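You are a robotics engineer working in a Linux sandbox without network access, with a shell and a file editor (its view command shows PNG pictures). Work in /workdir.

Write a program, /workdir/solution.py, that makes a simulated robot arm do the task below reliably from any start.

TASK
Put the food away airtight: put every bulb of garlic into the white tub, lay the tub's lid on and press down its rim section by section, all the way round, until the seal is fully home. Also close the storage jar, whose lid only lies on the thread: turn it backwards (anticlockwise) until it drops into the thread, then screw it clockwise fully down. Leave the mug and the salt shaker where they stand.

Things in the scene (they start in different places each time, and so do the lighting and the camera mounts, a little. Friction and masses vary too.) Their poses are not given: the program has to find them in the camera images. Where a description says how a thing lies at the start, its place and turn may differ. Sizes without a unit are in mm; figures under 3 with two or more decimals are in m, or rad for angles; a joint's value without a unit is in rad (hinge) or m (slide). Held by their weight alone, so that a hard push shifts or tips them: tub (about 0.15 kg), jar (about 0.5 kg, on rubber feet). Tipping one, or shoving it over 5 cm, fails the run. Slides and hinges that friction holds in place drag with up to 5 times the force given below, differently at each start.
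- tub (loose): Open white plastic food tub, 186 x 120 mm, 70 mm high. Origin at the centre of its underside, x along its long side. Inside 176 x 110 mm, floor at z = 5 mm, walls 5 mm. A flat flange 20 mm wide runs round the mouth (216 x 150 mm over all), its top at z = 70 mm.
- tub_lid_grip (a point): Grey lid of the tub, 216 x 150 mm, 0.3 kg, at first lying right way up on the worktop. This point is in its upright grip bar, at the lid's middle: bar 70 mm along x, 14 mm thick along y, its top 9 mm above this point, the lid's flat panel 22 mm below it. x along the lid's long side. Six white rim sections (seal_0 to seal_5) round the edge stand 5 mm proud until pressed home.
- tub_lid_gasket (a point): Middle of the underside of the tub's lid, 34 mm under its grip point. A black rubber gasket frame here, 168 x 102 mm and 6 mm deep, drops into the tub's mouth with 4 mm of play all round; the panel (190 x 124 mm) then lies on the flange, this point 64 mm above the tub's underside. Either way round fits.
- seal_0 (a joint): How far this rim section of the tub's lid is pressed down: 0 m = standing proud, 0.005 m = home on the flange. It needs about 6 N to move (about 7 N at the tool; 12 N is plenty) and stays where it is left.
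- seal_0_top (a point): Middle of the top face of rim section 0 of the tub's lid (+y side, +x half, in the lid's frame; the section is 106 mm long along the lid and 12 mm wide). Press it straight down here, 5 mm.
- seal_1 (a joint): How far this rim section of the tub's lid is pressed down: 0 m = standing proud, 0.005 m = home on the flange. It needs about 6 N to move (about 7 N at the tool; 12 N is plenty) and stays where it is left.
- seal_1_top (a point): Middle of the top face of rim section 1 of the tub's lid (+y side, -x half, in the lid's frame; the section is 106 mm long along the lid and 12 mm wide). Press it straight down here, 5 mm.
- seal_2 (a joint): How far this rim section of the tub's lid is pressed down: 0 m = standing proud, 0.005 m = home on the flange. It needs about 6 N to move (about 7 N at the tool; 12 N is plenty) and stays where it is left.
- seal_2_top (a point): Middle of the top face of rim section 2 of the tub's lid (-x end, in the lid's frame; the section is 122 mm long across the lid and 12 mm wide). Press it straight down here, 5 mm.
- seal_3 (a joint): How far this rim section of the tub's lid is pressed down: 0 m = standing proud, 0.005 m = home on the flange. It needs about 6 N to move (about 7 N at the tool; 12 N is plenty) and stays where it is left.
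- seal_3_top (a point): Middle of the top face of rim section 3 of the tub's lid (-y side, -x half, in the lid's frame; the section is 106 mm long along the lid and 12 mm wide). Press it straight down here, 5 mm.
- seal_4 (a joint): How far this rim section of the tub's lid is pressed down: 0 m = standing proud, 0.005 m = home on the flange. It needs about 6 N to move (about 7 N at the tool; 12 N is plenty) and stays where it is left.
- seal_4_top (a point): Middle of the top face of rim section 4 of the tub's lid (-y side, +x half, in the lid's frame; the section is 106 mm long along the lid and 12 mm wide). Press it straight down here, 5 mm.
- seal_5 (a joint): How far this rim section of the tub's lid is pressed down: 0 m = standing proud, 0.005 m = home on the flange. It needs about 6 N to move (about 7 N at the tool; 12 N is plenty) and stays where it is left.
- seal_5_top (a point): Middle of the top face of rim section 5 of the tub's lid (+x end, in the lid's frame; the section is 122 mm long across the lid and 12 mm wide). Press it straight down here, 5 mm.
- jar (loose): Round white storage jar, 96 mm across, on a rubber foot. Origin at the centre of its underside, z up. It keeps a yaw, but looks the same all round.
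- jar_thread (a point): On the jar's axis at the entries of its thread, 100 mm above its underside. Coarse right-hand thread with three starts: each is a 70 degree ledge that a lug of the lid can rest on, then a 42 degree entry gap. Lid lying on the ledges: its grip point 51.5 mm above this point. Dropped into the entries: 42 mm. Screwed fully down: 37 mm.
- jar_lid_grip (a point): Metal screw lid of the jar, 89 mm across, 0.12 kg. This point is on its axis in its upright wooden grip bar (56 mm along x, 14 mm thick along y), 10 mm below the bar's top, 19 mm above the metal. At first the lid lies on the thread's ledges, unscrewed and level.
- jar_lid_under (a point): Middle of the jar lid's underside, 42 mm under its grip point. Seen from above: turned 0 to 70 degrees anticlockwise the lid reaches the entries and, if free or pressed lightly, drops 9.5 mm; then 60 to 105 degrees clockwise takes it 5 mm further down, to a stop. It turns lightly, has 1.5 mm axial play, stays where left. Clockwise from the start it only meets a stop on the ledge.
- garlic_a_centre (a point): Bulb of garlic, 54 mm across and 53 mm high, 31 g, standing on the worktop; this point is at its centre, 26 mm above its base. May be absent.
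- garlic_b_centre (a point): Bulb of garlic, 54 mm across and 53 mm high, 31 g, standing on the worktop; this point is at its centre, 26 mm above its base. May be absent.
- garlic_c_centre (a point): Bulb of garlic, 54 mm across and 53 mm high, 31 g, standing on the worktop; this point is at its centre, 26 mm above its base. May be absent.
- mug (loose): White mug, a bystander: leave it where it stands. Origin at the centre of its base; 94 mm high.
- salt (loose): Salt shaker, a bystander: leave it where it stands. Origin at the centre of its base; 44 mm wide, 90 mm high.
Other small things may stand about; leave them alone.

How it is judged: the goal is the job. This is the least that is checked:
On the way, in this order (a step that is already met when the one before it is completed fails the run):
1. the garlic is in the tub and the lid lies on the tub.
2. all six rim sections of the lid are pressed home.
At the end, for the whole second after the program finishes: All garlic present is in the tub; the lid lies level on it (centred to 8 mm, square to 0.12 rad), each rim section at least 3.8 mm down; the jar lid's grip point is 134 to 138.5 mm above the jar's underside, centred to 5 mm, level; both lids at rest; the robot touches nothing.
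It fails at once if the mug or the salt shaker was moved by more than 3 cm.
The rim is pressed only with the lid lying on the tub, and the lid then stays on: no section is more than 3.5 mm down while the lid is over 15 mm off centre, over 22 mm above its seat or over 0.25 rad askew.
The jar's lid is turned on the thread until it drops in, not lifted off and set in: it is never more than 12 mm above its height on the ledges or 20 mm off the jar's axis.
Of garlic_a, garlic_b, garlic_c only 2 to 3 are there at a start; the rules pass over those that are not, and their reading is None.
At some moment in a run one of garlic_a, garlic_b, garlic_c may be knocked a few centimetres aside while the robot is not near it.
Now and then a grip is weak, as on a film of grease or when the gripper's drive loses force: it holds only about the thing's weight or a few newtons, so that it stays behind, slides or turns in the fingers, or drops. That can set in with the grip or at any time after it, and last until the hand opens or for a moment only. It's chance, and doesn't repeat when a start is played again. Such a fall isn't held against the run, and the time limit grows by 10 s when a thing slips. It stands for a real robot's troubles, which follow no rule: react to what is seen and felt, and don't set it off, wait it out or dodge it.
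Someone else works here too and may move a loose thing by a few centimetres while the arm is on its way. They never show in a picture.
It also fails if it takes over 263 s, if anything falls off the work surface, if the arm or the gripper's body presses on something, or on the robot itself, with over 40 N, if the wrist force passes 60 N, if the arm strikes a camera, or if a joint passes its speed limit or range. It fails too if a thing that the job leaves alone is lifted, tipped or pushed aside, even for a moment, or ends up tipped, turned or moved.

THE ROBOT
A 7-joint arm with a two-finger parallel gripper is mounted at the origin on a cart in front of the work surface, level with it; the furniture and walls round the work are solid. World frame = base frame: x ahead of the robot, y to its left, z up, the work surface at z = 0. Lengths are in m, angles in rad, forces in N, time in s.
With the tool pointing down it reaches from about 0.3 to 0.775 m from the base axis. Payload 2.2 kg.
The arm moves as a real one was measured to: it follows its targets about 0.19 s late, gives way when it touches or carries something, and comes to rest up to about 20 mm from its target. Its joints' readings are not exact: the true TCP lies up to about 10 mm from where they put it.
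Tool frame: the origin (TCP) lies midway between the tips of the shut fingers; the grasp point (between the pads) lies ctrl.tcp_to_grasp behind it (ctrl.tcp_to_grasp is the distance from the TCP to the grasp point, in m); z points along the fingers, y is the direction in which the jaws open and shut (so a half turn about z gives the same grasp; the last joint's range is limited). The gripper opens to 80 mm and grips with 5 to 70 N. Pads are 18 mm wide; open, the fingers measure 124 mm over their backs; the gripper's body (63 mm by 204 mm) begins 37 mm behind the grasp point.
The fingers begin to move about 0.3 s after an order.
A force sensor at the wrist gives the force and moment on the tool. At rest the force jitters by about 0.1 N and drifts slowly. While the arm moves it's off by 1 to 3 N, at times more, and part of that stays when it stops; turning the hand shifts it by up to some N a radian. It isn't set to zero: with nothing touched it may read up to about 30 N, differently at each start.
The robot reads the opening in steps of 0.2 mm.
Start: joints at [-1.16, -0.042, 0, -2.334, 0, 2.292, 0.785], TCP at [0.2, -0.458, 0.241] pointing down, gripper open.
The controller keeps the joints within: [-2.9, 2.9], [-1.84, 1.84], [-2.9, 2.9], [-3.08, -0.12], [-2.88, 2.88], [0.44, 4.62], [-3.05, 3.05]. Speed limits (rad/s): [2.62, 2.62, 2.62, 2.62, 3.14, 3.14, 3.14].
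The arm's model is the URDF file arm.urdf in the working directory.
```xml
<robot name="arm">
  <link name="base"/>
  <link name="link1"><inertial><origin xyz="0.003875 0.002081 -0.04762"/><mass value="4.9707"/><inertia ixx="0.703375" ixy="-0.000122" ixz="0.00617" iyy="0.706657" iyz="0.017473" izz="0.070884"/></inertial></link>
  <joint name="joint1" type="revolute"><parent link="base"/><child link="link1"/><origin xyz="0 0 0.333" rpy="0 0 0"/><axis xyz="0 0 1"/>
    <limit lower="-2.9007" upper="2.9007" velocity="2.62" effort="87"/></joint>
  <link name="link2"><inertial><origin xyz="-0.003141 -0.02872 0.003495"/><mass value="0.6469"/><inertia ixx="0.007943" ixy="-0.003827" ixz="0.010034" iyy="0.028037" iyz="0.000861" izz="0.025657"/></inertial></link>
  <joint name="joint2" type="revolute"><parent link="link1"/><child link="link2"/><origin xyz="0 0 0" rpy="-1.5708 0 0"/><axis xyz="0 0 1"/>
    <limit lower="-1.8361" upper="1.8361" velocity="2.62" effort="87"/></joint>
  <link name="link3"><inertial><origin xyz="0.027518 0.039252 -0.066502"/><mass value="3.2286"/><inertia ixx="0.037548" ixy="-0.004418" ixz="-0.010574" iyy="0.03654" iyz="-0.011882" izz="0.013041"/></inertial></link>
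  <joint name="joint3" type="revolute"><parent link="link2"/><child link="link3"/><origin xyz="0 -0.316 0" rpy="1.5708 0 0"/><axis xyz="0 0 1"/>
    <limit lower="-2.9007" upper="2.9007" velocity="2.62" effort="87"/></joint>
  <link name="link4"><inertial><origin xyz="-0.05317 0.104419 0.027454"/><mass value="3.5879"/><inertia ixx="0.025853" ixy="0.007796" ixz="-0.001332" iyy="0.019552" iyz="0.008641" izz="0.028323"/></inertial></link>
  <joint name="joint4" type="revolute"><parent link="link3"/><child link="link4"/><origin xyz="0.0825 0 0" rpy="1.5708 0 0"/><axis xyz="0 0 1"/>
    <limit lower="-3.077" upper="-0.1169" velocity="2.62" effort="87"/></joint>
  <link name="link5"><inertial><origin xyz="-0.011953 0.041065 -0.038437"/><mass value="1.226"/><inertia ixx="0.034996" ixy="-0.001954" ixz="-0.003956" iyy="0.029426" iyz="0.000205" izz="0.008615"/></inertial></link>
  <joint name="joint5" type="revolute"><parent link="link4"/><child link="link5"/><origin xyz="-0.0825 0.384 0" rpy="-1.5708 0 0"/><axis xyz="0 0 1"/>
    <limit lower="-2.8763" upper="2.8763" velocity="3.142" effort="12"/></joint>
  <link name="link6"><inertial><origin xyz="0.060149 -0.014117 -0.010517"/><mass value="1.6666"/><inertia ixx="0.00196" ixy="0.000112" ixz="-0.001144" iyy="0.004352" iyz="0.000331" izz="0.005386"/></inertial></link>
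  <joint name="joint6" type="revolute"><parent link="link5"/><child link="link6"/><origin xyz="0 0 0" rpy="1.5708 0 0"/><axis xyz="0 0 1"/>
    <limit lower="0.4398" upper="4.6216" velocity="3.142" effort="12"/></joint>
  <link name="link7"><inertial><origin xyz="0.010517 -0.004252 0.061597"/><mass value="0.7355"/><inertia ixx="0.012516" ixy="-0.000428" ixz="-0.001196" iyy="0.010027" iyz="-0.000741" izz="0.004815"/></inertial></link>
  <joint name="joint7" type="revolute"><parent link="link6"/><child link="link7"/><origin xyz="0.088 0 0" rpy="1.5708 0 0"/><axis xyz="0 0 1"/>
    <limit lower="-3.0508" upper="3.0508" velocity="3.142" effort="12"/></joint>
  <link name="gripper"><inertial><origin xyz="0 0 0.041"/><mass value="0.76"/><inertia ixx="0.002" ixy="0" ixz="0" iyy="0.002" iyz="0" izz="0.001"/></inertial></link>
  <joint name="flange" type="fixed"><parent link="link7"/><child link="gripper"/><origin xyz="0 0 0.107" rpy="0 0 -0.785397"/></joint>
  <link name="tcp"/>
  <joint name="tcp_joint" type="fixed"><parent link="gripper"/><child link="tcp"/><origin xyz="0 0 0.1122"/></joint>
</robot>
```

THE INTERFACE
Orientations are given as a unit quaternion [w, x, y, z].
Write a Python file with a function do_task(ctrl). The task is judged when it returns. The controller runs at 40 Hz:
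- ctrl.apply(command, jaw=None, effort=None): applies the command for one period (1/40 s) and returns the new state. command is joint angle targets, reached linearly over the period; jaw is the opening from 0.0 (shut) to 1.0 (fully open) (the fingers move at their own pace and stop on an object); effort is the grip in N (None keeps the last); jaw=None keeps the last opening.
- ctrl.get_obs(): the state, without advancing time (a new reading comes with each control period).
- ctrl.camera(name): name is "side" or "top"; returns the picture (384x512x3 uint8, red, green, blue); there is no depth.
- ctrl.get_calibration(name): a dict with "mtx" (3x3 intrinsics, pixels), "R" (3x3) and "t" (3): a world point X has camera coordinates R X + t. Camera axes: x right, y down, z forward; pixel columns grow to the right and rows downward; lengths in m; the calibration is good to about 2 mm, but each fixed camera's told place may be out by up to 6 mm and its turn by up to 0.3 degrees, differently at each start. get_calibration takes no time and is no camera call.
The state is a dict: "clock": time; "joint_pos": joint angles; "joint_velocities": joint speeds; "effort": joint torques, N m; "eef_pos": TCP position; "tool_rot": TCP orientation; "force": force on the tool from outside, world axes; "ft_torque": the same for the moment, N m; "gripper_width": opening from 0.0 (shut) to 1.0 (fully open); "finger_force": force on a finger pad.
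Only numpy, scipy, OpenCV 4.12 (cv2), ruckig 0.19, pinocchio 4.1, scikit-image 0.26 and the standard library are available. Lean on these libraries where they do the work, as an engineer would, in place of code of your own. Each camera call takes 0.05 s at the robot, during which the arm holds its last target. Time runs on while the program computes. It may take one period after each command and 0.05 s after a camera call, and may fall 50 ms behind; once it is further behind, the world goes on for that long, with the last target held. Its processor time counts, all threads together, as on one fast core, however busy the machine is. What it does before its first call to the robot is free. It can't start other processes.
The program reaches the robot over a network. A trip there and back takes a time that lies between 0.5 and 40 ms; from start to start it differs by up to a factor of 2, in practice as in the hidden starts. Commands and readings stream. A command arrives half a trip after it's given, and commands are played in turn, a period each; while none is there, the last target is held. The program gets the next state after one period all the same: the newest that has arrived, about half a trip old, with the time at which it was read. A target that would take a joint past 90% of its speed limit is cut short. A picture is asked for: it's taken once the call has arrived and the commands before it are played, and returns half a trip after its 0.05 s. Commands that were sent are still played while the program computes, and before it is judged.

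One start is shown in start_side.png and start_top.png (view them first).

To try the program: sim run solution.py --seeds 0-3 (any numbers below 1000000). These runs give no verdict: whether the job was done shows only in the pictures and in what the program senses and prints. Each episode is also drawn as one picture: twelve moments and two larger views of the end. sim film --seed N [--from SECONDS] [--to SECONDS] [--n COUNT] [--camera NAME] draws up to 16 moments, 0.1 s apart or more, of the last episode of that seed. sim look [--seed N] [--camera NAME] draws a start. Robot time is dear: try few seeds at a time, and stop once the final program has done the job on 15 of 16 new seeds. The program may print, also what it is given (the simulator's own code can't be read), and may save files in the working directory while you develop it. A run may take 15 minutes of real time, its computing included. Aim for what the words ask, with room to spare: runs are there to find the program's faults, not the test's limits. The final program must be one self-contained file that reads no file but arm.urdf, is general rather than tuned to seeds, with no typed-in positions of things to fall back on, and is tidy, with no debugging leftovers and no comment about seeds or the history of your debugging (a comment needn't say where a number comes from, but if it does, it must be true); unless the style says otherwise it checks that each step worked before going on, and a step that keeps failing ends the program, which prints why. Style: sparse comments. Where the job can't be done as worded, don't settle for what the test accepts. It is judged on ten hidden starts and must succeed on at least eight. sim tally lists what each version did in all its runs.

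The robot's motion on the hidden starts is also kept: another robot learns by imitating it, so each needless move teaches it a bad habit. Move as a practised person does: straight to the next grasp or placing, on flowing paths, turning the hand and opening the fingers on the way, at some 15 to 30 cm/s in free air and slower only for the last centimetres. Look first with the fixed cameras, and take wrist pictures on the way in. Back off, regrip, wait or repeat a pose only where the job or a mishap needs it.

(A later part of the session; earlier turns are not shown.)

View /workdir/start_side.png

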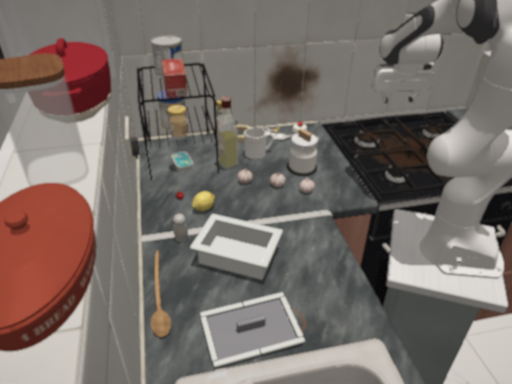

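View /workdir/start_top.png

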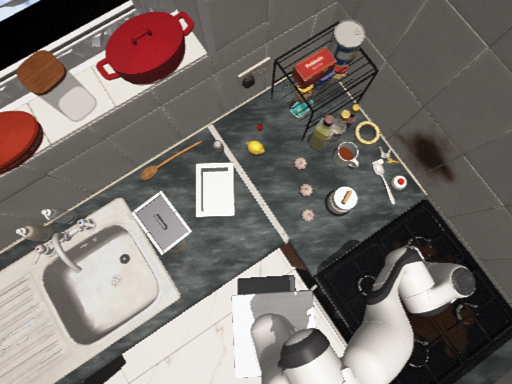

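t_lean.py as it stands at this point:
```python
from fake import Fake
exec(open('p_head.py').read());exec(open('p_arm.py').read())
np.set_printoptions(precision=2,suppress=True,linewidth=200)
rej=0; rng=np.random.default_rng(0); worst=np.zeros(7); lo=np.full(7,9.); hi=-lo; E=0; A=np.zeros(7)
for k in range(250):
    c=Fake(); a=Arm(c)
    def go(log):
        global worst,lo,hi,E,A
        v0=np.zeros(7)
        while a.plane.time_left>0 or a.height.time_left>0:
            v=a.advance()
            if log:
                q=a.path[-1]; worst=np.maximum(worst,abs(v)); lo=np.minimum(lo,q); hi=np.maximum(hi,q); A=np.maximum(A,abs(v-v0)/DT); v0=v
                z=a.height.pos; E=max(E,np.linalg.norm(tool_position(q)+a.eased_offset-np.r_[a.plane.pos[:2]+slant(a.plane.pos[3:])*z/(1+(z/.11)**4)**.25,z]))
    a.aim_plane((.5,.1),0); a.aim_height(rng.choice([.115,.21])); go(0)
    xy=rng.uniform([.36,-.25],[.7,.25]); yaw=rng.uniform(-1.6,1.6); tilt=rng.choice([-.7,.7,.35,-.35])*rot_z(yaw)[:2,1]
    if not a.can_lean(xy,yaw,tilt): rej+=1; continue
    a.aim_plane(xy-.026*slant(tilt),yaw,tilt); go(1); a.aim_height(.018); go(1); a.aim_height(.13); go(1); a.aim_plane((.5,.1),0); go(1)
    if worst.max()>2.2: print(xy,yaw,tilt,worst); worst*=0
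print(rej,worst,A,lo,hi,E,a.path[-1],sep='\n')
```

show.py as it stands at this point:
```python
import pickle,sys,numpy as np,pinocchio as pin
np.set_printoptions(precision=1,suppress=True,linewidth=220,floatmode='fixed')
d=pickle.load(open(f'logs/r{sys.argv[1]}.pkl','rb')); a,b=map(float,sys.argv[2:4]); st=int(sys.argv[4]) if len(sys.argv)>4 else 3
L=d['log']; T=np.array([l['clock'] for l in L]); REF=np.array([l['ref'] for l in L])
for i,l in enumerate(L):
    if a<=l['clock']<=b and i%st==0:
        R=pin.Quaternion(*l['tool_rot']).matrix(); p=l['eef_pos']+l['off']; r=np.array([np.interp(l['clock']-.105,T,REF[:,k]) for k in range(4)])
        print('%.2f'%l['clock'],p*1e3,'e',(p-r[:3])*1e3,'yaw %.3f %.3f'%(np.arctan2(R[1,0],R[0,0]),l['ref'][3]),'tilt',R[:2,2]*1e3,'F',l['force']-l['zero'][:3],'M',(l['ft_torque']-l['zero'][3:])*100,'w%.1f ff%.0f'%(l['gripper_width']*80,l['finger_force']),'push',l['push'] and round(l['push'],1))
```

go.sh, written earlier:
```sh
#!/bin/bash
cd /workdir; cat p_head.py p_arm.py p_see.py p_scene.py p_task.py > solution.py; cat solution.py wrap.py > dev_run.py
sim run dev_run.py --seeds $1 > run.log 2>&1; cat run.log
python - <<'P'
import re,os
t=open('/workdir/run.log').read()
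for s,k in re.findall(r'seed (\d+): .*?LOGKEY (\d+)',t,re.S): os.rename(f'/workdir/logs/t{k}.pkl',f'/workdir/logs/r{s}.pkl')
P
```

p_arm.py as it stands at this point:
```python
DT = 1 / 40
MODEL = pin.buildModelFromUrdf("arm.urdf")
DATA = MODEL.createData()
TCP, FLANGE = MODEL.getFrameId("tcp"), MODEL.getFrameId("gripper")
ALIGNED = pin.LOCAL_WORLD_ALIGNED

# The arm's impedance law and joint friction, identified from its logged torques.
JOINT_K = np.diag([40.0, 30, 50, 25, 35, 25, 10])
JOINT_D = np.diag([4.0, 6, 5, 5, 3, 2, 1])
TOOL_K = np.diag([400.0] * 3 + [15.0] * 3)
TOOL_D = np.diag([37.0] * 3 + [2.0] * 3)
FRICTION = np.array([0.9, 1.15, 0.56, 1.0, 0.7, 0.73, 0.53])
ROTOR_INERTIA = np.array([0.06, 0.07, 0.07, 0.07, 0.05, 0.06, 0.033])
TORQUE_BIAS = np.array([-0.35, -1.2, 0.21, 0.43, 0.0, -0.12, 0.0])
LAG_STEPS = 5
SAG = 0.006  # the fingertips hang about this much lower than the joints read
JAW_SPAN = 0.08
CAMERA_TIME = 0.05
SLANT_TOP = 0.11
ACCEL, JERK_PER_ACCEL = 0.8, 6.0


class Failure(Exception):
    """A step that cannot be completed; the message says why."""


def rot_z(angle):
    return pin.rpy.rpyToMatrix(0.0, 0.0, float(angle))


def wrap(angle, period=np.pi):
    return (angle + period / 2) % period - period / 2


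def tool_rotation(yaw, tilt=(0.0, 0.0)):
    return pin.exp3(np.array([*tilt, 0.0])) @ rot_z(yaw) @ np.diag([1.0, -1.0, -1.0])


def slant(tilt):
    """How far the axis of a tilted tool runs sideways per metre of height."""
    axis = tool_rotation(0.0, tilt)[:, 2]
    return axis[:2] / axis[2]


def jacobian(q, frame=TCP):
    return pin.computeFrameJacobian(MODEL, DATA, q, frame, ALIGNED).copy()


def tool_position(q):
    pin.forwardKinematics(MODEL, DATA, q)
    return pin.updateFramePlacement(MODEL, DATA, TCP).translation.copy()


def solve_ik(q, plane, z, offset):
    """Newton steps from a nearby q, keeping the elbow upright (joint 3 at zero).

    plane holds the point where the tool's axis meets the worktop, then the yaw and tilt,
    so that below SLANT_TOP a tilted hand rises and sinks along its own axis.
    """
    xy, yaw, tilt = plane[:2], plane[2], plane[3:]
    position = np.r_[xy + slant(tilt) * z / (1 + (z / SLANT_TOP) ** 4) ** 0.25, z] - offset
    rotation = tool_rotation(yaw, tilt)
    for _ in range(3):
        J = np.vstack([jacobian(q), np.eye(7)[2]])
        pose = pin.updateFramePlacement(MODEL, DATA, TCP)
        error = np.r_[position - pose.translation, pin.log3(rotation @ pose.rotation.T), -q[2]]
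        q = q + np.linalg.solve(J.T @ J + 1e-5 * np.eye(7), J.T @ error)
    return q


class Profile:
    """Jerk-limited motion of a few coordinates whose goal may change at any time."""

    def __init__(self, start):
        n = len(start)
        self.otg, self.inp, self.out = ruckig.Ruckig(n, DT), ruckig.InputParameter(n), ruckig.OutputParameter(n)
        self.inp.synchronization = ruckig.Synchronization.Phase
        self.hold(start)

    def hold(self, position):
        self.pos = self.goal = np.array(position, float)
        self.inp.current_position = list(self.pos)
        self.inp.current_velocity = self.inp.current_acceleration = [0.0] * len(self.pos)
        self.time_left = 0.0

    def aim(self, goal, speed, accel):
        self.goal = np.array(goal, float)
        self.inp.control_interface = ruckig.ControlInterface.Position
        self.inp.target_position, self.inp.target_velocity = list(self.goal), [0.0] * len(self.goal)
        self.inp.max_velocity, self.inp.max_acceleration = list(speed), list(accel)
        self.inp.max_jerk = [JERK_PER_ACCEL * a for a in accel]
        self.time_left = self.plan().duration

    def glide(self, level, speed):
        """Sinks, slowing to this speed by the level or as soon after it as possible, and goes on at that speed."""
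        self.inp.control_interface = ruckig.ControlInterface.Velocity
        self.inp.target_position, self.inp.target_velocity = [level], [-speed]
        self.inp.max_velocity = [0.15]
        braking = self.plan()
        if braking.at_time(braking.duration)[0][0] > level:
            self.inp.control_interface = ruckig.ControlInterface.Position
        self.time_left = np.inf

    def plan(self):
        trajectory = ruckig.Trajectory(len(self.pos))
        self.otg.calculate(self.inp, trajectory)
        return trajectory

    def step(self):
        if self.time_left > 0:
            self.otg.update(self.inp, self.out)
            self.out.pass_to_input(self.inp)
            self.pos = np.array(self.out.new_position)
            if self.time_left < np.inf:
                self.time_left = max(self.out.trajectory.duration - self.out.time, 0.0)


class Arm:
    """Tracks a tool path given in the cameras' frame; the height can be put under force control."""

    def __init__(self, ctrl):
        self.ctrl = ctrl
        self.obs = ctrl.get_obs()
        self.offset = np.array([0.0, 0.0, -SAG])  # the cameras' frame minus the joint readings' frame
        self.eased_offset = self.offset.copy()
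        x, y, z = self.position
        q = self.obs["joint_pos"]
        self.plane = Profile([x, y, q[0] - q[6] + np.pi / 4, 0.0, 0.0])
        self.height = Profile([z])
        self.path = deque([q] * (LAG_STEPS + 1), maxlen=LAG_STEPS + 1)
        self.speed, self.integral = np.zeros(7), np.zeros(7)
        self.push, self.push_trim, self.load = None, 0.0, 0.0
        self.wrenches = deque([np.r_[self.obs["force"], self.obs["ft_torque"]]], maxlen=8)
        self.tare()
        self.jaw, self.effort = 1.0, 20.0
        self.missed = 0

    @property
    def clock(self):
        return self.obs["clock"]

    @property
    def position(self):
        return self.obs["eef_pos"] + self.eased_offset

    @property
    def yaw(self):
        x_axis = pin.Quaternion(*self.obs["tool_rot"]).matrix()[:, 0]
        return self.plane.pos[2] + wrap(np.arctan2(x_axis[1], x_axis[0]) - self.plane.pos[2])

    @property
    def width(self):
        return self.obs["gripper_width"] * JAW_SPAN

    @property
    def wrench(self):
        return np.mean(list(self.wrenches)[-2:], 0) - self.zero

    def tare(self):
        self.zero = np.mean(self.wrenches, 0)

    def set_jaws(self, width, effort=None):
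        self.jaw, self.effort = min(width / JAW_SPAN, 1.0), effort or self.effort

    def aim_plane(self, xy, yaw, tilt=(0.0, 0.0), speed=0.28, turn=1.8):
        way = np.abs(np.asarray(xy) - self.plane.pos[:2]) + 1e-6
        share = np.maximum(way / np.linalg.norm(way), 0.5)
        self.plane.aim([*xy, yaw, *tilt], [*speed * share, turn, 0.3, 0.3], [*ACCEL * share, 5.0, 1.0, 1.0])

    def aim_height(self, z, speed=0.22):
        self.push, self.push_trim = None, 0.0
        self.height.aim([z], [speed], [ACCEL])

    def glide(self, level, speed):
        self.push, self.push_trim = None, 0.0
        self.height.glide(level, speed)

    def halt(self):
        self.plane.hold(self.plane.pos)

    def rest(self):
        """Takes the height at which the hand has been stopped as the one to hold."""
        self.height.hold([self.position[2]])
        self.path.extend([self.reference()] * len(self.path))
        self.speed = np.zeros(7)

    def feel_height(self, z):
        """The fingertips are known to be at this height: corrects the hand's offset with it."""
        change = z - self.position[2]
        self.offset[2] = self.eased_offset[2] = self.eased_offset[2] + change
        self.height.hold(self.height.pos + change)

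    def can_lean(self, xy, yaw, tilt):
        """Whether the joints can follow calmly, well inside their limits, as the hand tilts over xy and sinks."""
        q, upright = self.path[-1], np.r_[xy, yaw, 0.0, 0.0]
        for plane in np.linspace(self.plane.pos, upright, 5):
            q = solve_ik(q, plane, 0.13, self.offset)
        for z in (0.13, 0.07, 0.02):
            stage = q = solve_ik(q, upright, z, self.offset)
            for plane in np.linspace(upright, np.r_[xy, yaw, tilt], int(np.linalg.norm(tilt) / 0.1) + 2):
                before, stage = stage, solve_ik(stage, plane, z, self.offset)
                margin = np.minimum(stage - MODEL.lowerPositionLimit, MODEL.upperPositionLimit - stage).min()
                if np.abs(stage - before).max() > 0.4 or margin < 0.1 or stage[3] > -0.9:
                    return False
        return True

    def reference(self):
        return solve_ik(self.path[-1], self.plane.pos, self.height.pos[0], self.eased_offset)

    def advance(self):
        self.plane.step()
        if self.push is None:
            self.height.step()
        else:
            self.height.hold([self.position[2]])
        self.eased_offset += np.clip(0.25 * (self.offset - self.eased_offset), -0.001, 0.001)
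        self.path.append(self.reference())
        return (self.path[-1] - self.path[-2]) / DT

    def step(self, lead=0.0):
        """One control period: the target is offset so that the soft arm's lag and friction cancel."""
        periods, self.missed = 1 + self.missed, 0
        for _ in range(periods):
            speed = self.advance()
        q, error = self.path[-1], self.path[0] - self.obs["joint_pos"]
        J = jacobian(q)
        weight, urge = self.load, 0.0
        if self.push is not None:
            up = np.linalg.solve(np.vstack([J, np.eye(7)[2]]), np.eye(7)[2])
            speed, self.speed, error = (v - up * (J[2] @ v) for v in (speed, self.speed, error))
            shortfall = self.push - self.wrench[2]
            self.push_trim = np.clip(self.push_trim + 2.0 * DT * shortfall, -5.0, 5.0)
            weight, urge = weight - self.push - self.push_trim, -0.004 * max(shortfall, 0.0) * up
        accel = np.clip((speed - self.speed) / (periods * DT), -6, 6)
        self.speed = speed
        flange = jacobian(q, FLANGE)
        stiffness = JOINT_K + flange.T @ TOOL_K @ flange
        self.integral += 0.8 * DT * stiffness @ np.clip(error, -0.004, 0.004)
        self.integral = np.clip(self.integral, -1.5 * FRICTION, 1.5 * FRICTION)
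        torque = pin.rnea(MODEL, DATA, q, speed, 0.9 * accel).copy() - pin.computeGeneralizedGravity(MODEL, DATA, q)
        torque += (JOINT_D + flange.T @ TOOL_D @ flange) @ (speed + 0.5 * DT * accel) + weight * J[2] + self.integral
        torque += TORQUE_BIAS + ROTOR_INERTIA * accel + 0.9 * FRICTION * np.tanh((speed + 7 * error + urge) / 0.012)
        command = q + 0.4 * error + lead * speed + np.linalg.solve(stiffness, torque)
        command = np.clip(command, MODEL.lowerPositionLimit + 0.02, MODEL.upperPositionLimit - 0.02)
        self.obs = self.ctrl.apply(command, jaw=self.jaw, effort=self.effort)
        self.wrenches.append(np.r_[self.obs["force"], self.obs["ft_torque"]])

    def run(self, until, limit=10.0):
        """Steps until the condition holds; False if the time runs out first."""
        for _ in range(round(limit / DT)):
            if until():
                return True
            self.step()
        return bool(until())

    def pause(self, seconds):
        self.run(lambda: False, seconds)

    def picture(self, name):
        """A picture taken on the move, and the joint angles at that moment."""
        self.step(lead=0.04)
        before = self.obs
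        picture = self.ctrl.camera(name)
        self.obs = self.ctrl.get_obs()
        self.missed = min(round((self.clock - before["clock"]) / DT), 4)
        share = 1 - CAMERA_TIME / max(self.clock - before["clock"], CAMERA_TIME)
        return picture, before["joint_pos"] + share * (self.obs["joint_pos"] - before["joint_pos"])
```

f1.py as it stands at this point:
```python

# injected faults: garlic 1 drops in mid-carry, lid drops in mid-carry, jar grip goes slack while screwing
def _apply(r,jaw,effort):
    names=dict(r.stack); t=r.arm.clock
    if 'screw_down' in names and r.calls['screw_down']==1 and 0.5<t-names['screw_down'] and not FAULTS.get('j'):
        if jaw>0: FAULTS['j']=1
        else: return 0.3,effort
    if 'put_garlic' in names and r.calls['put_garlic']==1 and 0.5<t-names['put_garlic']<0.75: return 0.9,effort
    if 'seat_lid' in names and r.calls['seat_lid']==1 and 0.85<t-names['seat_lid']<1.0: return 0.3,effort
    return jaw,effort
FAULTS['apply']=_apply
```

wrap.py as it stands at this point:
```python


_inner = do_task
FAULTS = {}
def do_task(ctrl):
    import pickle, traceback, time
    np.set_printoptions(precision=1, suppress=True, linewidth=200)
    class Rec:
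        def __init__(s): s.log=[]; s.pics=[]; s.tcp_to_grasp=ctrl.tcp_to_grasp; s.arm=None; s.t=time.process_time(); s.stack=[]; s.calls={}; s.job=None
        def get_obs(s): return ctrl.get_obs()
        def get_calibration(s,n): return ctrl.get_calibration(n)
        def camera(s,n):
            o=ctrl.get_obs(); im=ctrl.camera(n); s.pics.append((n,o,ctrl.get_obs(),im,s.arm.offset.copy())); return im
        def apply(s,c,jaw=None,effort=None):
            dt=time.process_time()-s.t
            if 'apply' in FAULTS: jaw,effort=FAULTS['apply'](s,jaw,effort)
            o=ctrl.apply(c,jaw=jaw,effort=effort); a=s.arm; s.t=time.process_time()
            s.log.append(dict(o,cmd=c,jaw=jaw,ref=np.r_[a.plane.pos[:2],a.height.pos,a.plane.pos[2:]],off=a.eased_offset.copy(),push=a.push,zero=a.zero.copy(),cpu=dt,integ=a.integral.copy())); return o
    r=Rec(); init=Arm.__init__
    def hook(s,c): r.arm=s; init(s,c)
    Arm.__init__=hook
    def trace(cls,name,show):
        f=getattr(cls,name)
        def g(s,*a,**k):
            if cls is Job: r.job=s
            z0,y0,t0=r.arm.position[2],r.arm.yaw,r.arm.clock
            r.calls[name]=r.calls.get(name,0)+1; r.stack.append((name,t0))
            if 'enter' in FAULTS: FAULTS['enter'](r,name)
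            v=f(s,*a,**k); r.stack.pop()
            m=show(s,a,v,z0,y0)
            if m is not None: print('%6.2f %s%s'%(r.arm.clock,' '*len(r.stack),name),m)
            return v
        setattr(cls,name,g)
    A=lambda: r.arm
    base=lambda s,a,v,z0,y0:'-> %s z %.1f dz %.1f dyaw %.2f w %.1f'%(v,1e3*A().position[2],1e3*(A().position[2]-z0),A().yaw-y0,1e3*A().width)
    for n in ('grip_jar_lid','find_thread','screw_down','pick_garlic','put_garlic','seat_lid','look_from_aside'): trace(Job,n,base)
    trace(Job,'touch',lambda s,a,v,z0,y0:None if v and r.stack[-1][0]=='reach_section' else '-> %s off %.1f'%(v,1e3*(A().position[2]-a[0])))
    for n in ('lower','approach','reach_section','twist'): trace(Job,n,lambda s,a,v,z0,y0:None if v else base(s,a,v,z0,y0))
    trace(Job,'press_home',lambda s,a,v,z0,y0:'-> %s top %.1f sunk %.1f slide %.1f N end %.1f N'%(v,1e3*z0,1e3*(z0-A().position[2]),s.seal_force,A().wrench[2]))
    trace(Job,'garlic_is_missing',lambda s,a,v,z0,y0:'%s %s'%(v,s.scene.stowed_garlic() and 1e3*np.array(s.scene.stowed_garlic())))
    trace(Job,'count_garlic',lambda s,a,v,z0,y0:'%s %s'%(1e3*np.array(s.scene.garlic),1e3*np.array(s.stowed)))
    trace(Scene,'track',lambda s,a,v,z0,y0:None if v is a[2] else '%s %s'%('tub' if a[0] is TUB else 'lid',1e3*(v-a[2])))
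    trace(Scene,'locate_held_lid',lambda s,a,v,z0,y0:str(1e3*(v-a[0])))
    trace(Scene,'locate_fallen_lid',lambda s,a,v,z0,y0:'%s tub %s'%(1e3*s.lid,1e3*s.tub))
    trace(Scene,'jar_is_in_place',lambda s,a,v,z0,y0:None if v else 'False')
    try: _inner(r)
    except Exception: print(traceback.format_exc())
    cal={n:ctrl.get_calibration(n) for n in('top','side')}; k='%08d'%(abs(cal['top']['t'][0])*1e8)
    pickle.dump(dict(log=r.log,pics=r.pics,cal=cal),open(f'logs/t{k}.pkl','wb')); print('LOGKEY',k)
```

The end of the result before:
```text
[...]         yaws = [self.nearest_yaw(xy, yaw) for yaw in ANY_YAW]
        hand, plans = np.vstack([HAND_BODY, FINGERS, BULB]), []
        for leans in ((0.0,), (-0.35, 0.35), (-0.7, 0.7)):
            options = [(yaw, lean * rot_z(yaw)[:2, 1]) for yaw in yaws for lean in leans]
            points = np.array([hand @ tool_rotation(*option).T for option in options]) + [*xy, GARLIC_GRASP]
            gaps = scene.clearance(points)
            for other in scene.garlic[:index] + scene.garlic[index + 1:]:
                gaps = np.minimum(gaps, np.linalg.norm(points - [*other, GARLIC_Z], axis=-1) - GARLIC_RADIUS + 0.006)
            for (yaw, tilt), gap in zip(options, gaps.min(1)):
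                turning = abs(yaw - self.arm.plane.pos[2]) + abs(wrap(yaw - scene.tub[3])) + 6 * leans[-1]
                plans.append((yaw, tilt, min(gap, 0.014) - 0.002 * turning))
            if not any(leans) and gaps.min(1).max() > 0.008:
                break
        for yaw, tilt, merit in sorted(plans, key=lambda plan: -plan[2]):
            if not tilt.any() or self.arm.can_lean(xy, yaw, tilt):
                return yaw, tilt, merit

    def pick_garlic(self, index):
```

```bash
cd /workdir && python - <<'E'
def sub(f,a,b,n=1):
    s=open(f).read(); assert s.count(a)==n,(f,a,s.count(a)); open(f,'w').write(s.replace(a,b))
sub('p_arm.py','''        self.path.append(self.reference())
        return (self.path[-1] - self.path[-2]) / DT
''','''        speed = (self.reference() - self.path[-1]) / DT
        speed /= max(np.abs(speed / MODEL.velocityLimit).max() / 0.72, 1.0)
        self.path.append(self.path[-1] + DT * speed)
        return speed
''')
sub('f1.py',"0.85<t-names['seat_lid']<1.0","1.15<t-names['seat_lid']<1.3")
sub('wrap.py',"    trace(Job,'garlic_is_missing'","    trace(Job,'plan_garlic_grasp',lambda s,a,v,z0,y0:'%s yaw %.2f tilt %s merit %.1f'%(1e3*s.scene.garlic[a[0]],v[0],v[1],1e3*v[2]) if v[1].any() or v[2]<0.003 else None)\n    trace(Job,'garlic_is_missing'")
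E
python t_lean.py | tail -7; ./go.sh 10 f1.py
```

```text
88
[0.75 0.9  0.   1.56 1.28 0.97 1.81]
[ 9.41 27.48  0.   31.82 90.49 11.64 86.17]
[-0.61 -0.17 -0.   -2.7  -1.78  1.24 -1.82]
[ 0.78  1.01  0.   -0.98  1.86  3.21  2.94]
0.04546833748017884
[ 0.2   0.03  0.   -2.32 -0.    2.35  0.98]
seed 10: ran (69.1 s, 0.84 s of it while the program computed)
  peaks (forces smoothed over 0.04 s; joint_speed as a share of its limit): {'wrist_N': 22.34, 'joint_speed': 0.66}; upsets: ['garlic_a knocked at 15.7 s']
  printed:
      3.58  touch -> True off -0.4
      4.28 grip_jar_lid -> True z 124.2 dz -109.9 dyaw 2.64 w 13.8
      5.11 find_thread -> None z 123.2 dz -1.0 dyaw 0.42 w 13.8
      8.66 screw_down -> True z 118.4 dz -4.8 dyaw -2.01 w 13.8
      9.38 plan_garlic_grasp [ 536.6 -108.1] yaw -1.70 tilt [ 0. -0.] merit 2.6
     12.29 pick_garlic -> True z 17.8 dz -107.2 dyaw -1.36 w 51.3
     14.10   track tub [  0.2   2.    0.  -25.6   0.    0. ]
     14.10  approach -> False z 114.8 dz 60.2 dyaw 1.44 w 3.5
     14.10 put_garlic -> False z 114.8 dz 97.0 dyaw 1.44 w 3.5
     16.41  look_from_aside -> None z 210.2 dz 95.4 dyaw -0.01 w 0.4
     16.41 count_garlic [[ 580.8 -116.4]
     [ 403.6  -51.4]] []
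     16.41 plan_garlic_grasp [403.6 -51.4] yaw 0.13 tilt [-0.  0.] merit -6.4
     20.01 pick_garlic -> True z 16.8 dz -193.3 dyaw -1.56 w 50.0
     22.89 put_garlic -> True z 57.9 dz 41.1 dyaw 1.53 w 55.9
     22.89 plan_garlic_grasp [403.6 -51.4] yaw 0.13 tilt [-0.  0.] merit -6.5
     22.89  plan_garlic_grasp [403.6 -51.4] yaw 0.13 tilt [-0.  0.] merit -6.5
     24.62  lower -> False z 21.2 dz -77.4 dyaw -0.00 w 79.9
     24.62 pick_garlic -> False z 21.2 dz -36.7 dyaw 0.30 w 79.9
     27.32  look_from_aside -> None z 210.1 dz 188.9 dyaw 0.00 w 79.9
     27.32 count_garlic [[403.6 -51.3]] [-27.2]
     27.32 plan_garlic_grasp [403.6 -51.3] yaw 0.13 tilt [-0.  0.] merit -5.8
     27.32  plan_garlic_grasp [403.6 -51.3] yaw 0.13 tilt [-0.  0.] merit -5.8
     29.96  lower -> False z 21.1 dz -167.1 dyaw 0.00 w 79.9
     29.96 pick_garlic -> False z 21.1 dz -189.0 dyaw 0.00 w 79.9
     32.66  look_from_aside -> None z 209.5 dz 188.4 dyaw -0.00 w 79.9
     32.66 count_garlic [[403.6 -51.3]] [-27.]
     32.66 plan_garlic_grasp [403.6 -51.3] yaw 0.13 tilt [-0.  0.] merit -5.9
     32.66  plan_garlic_grasp [403.6 -51.3] yaw 0.13 tilt [-0.  0.] merit -5.9
     35.84 pick_garlic -> True z 21.4 dz -188.1 dyaw 0.00 w 51.5
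     37.25   track tub [   6.4    3.3    0.  -107.6    0.     0. ]
     38.93 put_garlic -> True z 49.4 dz 27.9 dyaw -0.41 w 57.2
     40.49 garlic_is_missing False [-26.1  41.8]
     43.24  approach -> False z 133.3 dz 52.7 dyaw 0.19 w 19.7
     43.24 seat_lid -> False z 133.3 dz 112.8 dyaw 0.19 w 19.7
     46.27 look_from_aside -> None z 210.4 dz 74.6 dyaw 0.00 w 60.0
     46.27 locate_fallen_lid [ 496.9  168.2    1.  2896.2   -1.    -1.5] tub [ 524.9   15.7    0.  2864.3    0.     0. ]
     46.27 track tub [ 1.  -5.9  0.  -2.8  0.   0. ]
     52.34   locate_held_lid [  1.7   4.1  -0.1 -14.1  -0.5   3.9]
     53.29  touch -> True off 1.3
     54.14 seat_lid -> True z 95.1 dz 64.4 dyaw -0.02 w 33.8
     56.49 press_home -> True top 82.3 sunk 6.6 slide 12.4 N end 18.6 N
     58.44 press_home -> True top 81.8 sunk 6.0 slide 12.7 N end 18.7 N
     60.42 press_home -> True top 80.9 sunk 5.1 slide 13.5 N end 18.1 N
     62.52 press_home -> True top 80.2 sunk 4.5 slide 11.4 N end 18.0 N
     64.67 press_home -> True top 80.4 sunk 4.6 slide 12.5 N end 16.9 N
     66.73 press_home -> True top 81.0 sunk 5.4 slide 13.8 N end 21.5 N
    Done.
    LOGKEY 03569989
seed 10 drawn, picture: /workdir/pics/film_35_10.png
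1 run
```

```bash
cd /workdir && sim film --seed 10 --from 22 --to 48 --n 16 --camera side; python show.py 10 24.0 24.9 2 | cut -c1-170; python show.py 10 34.6 37.3 3 | cut -c1-170
```

```text
picture: /workdir/pics/part_0_10.png
24.02 [401.9 -52.3  96.0] e [-2.4 -1.2  1.2] yaw 0.136 0.131 tilt [ 2.3 -0.3] F [-0.1 -1.0 -0.9] M [-5.5 -2.5  3.1] w79.9 ff0 push None
24.07 [401.4 -52.3  90.7] e [-2.4 -1.0  0.3] yaw 0.141 0.131 tilt [ 1.5 -0.2] F [ 0.9 -1.2  0.1] M [  2.1 -15.3   4.8] w79.9 ff0 push None
24.12 [401.4 -52.1  85.7] e [-2.3 -0.7 -0.1] yaw 0.140 0.131 tilt [ 0.5 -0.1] F [ 0.1 -0.1 -0.5] M [ 1.4 -7.3  5.0] w79.9 ff0 push None
24.18 [402.0 -52.2  81.1] e [-1.6 -0.8  0.4] yaw 0.136 0.131 tilt [ 0.4 -0.1] F [ 1.1 -0.3 -0.4] M [  1.3 -10.0   2.2] w79.9 ff0 push None
24.23 [403.0 -52.3  76.0] e [-0.6 -0.8  1.3] yaw 0.133 0.131 tilt [ 1.1 -0.2] F [-0.0  0.1  0.7] M [  1.2 -12.0   1.8] w79.9 ff0 push None
24.27 [403.9 -52.4  69.7] e [ 0.2 -1.0  2.1] yaw 0.131 0.131 tilt [ 2.1 -0.3] F [ 1.8 -1.3  0.9] M [  1.1 -13.1   2.0] w79.9 ff0 push None
24.32 [404.5 -52.4  62.3] e [ 0.8 -1.0  2.5] yaw 0.131 0.131 tilt [ 2.5 -0.3] F [ 1.4 -1.9  0.5] M [  1.4 -12.8   2.2] w79.9 ff0 push None
24.38 [404.7 -52.5  54.3] e [ 1.1 -1.1  2.5] yaw 0.131 0.131 tilt [ 2.3 -0.3] F [ 1.0 -1.2  0.1] M [  0.6 -12.6   2.2] w79.9 ff0 push None
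24.43 [404.7 -52.5  46.2] e [ 1.0 -1.1  2.3] yaw 0.131 0.131 tilt [ 1.9 -0.3] F [ 0.1 -1.4  0.3] M [  1.9 -11.4   2.5] w79.9 ff0 push None
24.48 [404.5 -52.5  38.1] e [ 0.9 -1.0  2.0] yaw 0.131 0.131 tilt [ 1.4 -0.2] F [ 0.6 -1.0 -0.7] M [  1.0 -11.6   1.9] w79.9 ff0 push None
24.52 [404.3 -52.4  30.6] e [ 0.7 -1.0  1.5] yaw 0.131 0.131 tilt [ 0.8 -0.1] F [ 0.5 -1.4 -0.7] M [  1.4 -10.0   2.5] w79.9 ff0 push None
24.57 [404.2 -52.4  24.6] e [ 0.6 -1.0  1.0] yaw 0.131 0.131 tilt [ 0.2 -0.1] F [ 0.4 -0.2 -1.4] M [  1.2 -10.5   1.9] w79.9 ff0 push None
24.62 [404.6 -52.5  21.2] e [ 1.0 -1.1  1.3] yaw 0.131 0.131 tilt [ 2.1 -0.4] F [-5.6 -0.0 20.9] M [75.9 89.9 19.0] w79.9 ff0 push None
24.68 [406.0 -52.6  21.7] e [ 2.4 -1.2  3.7] yaw 0.131 0.131 tilt [ 7.3 -1.1] F [ 1.1 -0.8  0.1] M [ -0.3 -19.4   2.9] w79.9 ff0 push None
24.73 [406.3 -52.5  21.8] e [ 2.7 -1.1  4.5] yaw 0.131 0.131 tilt [ 7.7 -1.1] F [ 0.9 -0.7 -0.2] M [  1.5 -16.6   2.4] w79.9 ff0 push None
24.77 [406.1 -52.5  21.8] e [ 2.4 -1.0  0.5] yaw 0.131 0.131 tilt [ 7.1 -1.0] F [ 0.9 -0.3 -0.6] M [  1.9 -14.0   2.3] w79.4 ff0 push None
24.82 [405.5 -52.4  22.2] e [ 1.9 -1.0  0.3] yaw 0.131 0.131 tilt [ 4.9 -0.7] F [ 0.5 -0.9 -1.3] M [  2.4 -10.4   2.1] w76.0 ff0 push None
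24.88 [404.9 -52.3  23.8] e [ 1.3 -0.9  0.1] yaw 0.131 0.131 tilt [ 2.9 -0.5] F [ 0.9 -0.8 -1.6] M [ 2.3 -9.9  2.2] w71.5 ff0 push None
34.67 [403.2 -51.2 115.3] e [-0.4  0.0  0.1] yaw 0.133 0.131 tilt [-0.9  0.1] F [ 0.1 -0.0 -1.3] M [7.8 0.3 0.9] w79.9 ff0 push None
34.74 [403.3 -51.2 103.7] e [-0.3  0.0  0.4] yaw 0.133 0.131 tilt [-0.5  0.0] F [ 0.5  0.2 -0.5] M [ 9.5 -1.7  0.3] w79.9 ff0 push None
34.82 [403.2 -51.2  91.7] e [-0.3  0.0  0.4] yaw 0.133 0.131 tilt [-0.5  0.0] F [ 0.1 -1.1 -2.1] M [10.1 -0.0  1.1] w79.9 ff0 push None
34.89 [403.4 -51.3  79.5] e [-0.1 -0.0  0.3] yaw 0.133 0.131 tilt [-0.7  0.0] F [-0.6 -0.1 -0.6] M [10.0 -0.2  0.9] w79.9 ff0 push None
34.97 [403.8 -51.3  67.4] e [ 0.2 -0.1  0.1] yaw 0.133 0.131 tilt [-0.9  0.0] F [-0.6  1.2 -1.6] M [ 9.9 -0.6 -0.1] w79.9 ff0 push None
35.04 [404.1 -51.4  55.2] e [ 0.5 -0.1 -0.1] yaw 0.133 0.131 tilt [-1.0  0.0] F [-0.3  1.1 -0.6] M [ 8.8 -1.1  0.4] w79.9 ff0 push None
35.12 [404.3 -51.4  43.0] e [ 0.8 -0.2 -0.3] yaw 0.133 0.131 tilt [-1.1 -0.0] F [-1.4 -1.0 -1.1] M [ 9.0 -1.0 -0.1] w79.9 ff0 push None
35.19 [404.4 -51.4  31.4] e [ 0.9 -0.2 -0.6] yaw 0.133 0.131 tilt [-1.4 -0.0] F [-1.0 -0.2 -0.3] M [ 9.7 -0.6  0.8] w79.9 ff0 push None
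35.27 [404.5 -51.4  22.2] e [ 0.9 -0.2 -1.0] yaw 0.133 0.131 tilt [-1.8  0.0] F [ 0.6  0.9 -2.2] M [ 9.7 -0.7  0.5] w79.9 ff0 push None
35.34 [406.7 -51.9  21.7] e [ 3.2 -0.7  3.0] yaw 0.132 0.131 tilt [ 7.7 -1.2] F [ 0.8  0.7 -0.0] M [ 11.7 -13.4  -0.5] w79.9 ff0 push None
35.42 [406.6 -51.9  21.6] e [ 3.1 -0.6  4.3] yaw 0.132 0.131 tilt [ 7.6 -1.2] F [ 0.1  0.9 -0.2] M [12.7 -4.8 -0.2] w79.9 ff0 push None
35.49 [406.4 -51.9  21.5] e [ 2.9 -0.6  4.3] yaw 0.132 0.131 tilt [ 7.3 -1.1] F [0.3 0.6 2.9] M [14.0 -7.5 -0.3] w77.9 ff0 push None
35.57 [406.5 -51.9  21.5] e [ 3.0 -0.6  4.3] yaw 0.132 0.131 tilt [ 7.7 -1.2] F [-1.1  0.1  4.7] M [ 8.3 14.6  0.8] w71.5 ff0 push None
35.64 [406.5 -51.9  21.5] e [ 3.0 -0.6  4.3] yaw 0.132 0.131 tilt [ 7.7 -1.2] F [-1.2  0.1  4.4] M [ 6.3 14.3  0.7] w64.3 ff0 push None
35.72 [406.5 -51.9  21.5] e [ 3.0 -0.7  4.3] yaw 0.132 0.131 tilt [ 7.9 -1.2] F [-1.0 -1.1  4.4] M [-30.3  14.6  -1.8] w57.1 ff2 push None
35.79 [406.6 -51.9  21.4] e [ 3.0 -0.6  4.2] yaw 0.132 0.131 tilt [ 8.1 -1.2] F [-0.5  1.1  4.6] M [15.0  7.3 -0.1] w51.7 ff25 push None
35.87 [406.6 -51.9  21.4] e [ 3.0 -0.6  4.2] yaw 0.132 0.131 tilt [ 8.3 -1.2] F [-0.3  0.9  4.5] M [17.2  7.3 -0.5] w51.5 ff25 push None
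35.94 [406.6 -51.9  21.4] e [ 3.0 -0.6  4.2] yaw 0.132 0.131 tilt [ 8.3 -1.2] F [-0.4  0.7  4.5] M [15.3  7.9 -0.4] w51.5 ff25 push None
36.02 [406.6 -51.9  21.4] e [ 3.0 -0.6  3.9] yaw 0.132 0.131 tilt [ 8.3 -1.2] F [-0.5  0.8  4.6] M [15.4  8.0  0.0] w51.5 ff25 push None
36.09 [406.3 -51.8  21.9] e [ 2.8 -0.6  2.2] yaw 0.132 0.131 tilt [ 7.2 -1.1] F [ 0.5  0.3 -1.6] M [ 7.9 -3.1  0.1] w51.5 ff25 push None
36.17 [404.7 -51.6  24.9] e [ 1.1 -0.4 -0.8] yaw 0.132 0.131 tilt [ 2.2 -0.4] F [-0.2  0.3 -1.6] M [ 9.4  0.8 -0.2] w51.5 ff25 push None
36.24 [403.6 -51.5  33.0] e [ 0.0 -0.3 -3.1] yaw 0.132 0.131 tilt [-1.1 -0.0] F [-1.1  1.0 -2.0] M [10.2  1.9  0.2] w51.5 ff25 push None
36.32 [403.5 -51.5  46.5] e [-0.1 -0.2 -3.9] yaw 0.132 0.131 tilt [-2.1  0.1] F [ 0.2  0.4 -1.6] M [3.2 3.7 0.2] w51.5 ff25 push None
36.39 [403.8 -51.5  63.1] e [ 0.3 -0.3 -3.4] yaw 0.132 0.131 tilt [-1.6  0.1] F [ 1.1  0.9 -3.4] M [6.5 4.8 0.8] w51.5 ff25 push None
36.47 [404.2 -51.5  80.6] e [ 0.6 -0.3 -2.4] yaw 0.132 0.126 tilt [-0.5  0.0] F [ 0.6  0.4 -2.8] M [8.6 4.1 1.6] w51.5 ff25 push None
36.54 [404.8 -51.4  97.9] e [ 0.7 -0.7 -1.2] yaw 0.128 0.112 tilt [ 1.2 -0.2] F [-0.0 -0.2 -0.7] M [5.0 3.6 0.3] w51.5 ff25 push None
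36.62 [407.0 -49.6 113.0] e [ 0.5 -1.0  0.1] yaw 0.117 0.085 tilt [ 3.3 -0.4] F [ 0.6 -0.8 -0.1] M [1.0 8.5 0.9] w51.3 ff25 push None
36.69 [412.2 -44.5 123.7] e [ 0.3 -1.0  1.0] yaw 0.093 0.046 tilt [ 4.7 -0.5] F [ 0.2 -1.0  0.4] M [0.9 8.8 0.2] w51.3 ff25 push None
36.77 [420.6 -36.0 129.1] e [-0.0 -0.7  1.1] yaw 0.058 -0.001 tilt [ 4.7 -0.4] F [-0.1 -1.5  0.2] M [ 2.5  8.8 -1.0] w51.3 ff25 push None
36.84 [431.7 -25.0 130.2] e [-0.2 -0.1  0.4] yaw 0.012 -0.051 tilt [ 3.7 -0.2] F [-0.4  0.4 -1.8] M [ 7.9  4.7 -4.2] w51.3 ff25 push None
36.92 [444.1 -12.9 129.2] e [-0.2  0.4 -0.8] yaw -0.036 -0.097 tilt [ 1.8 -0.1] F [-1.7  0.8 -2.0] M [13.4  0.6 -6.1] w51.3 ff25 push None
36.99 [456.3  -1.3 128.0] e [-0.1  0.8 -1.8] yaw -0.084 -0.133 tilt [ 0.2 -0.0] F [ 0.2  1.1 -1.4] M [18.4 -2.7 -7.9] w51.3 ff25 push None
37.15 [474.5  15.5 120.2] e [ 0.2  1.0 -2.3] yaw -0.154 -0.167 tilt [-2.7 -0.1] F [ 0.2  0.6 -0.5] M [18.6 -4.6 -8.9] w51.3 ff25 push None
37.30 [480.6  21.2 109.2] e [ 1.9  2.5 -3.6] yaw -0.177 -0.170 tilt [-4.9 -0.2] F [-0.5  1.4 -0.7] M [19.0 -5.5 -8.3] w51.3 ff25 push None
```

View /workdir/pics/part_0_10.png

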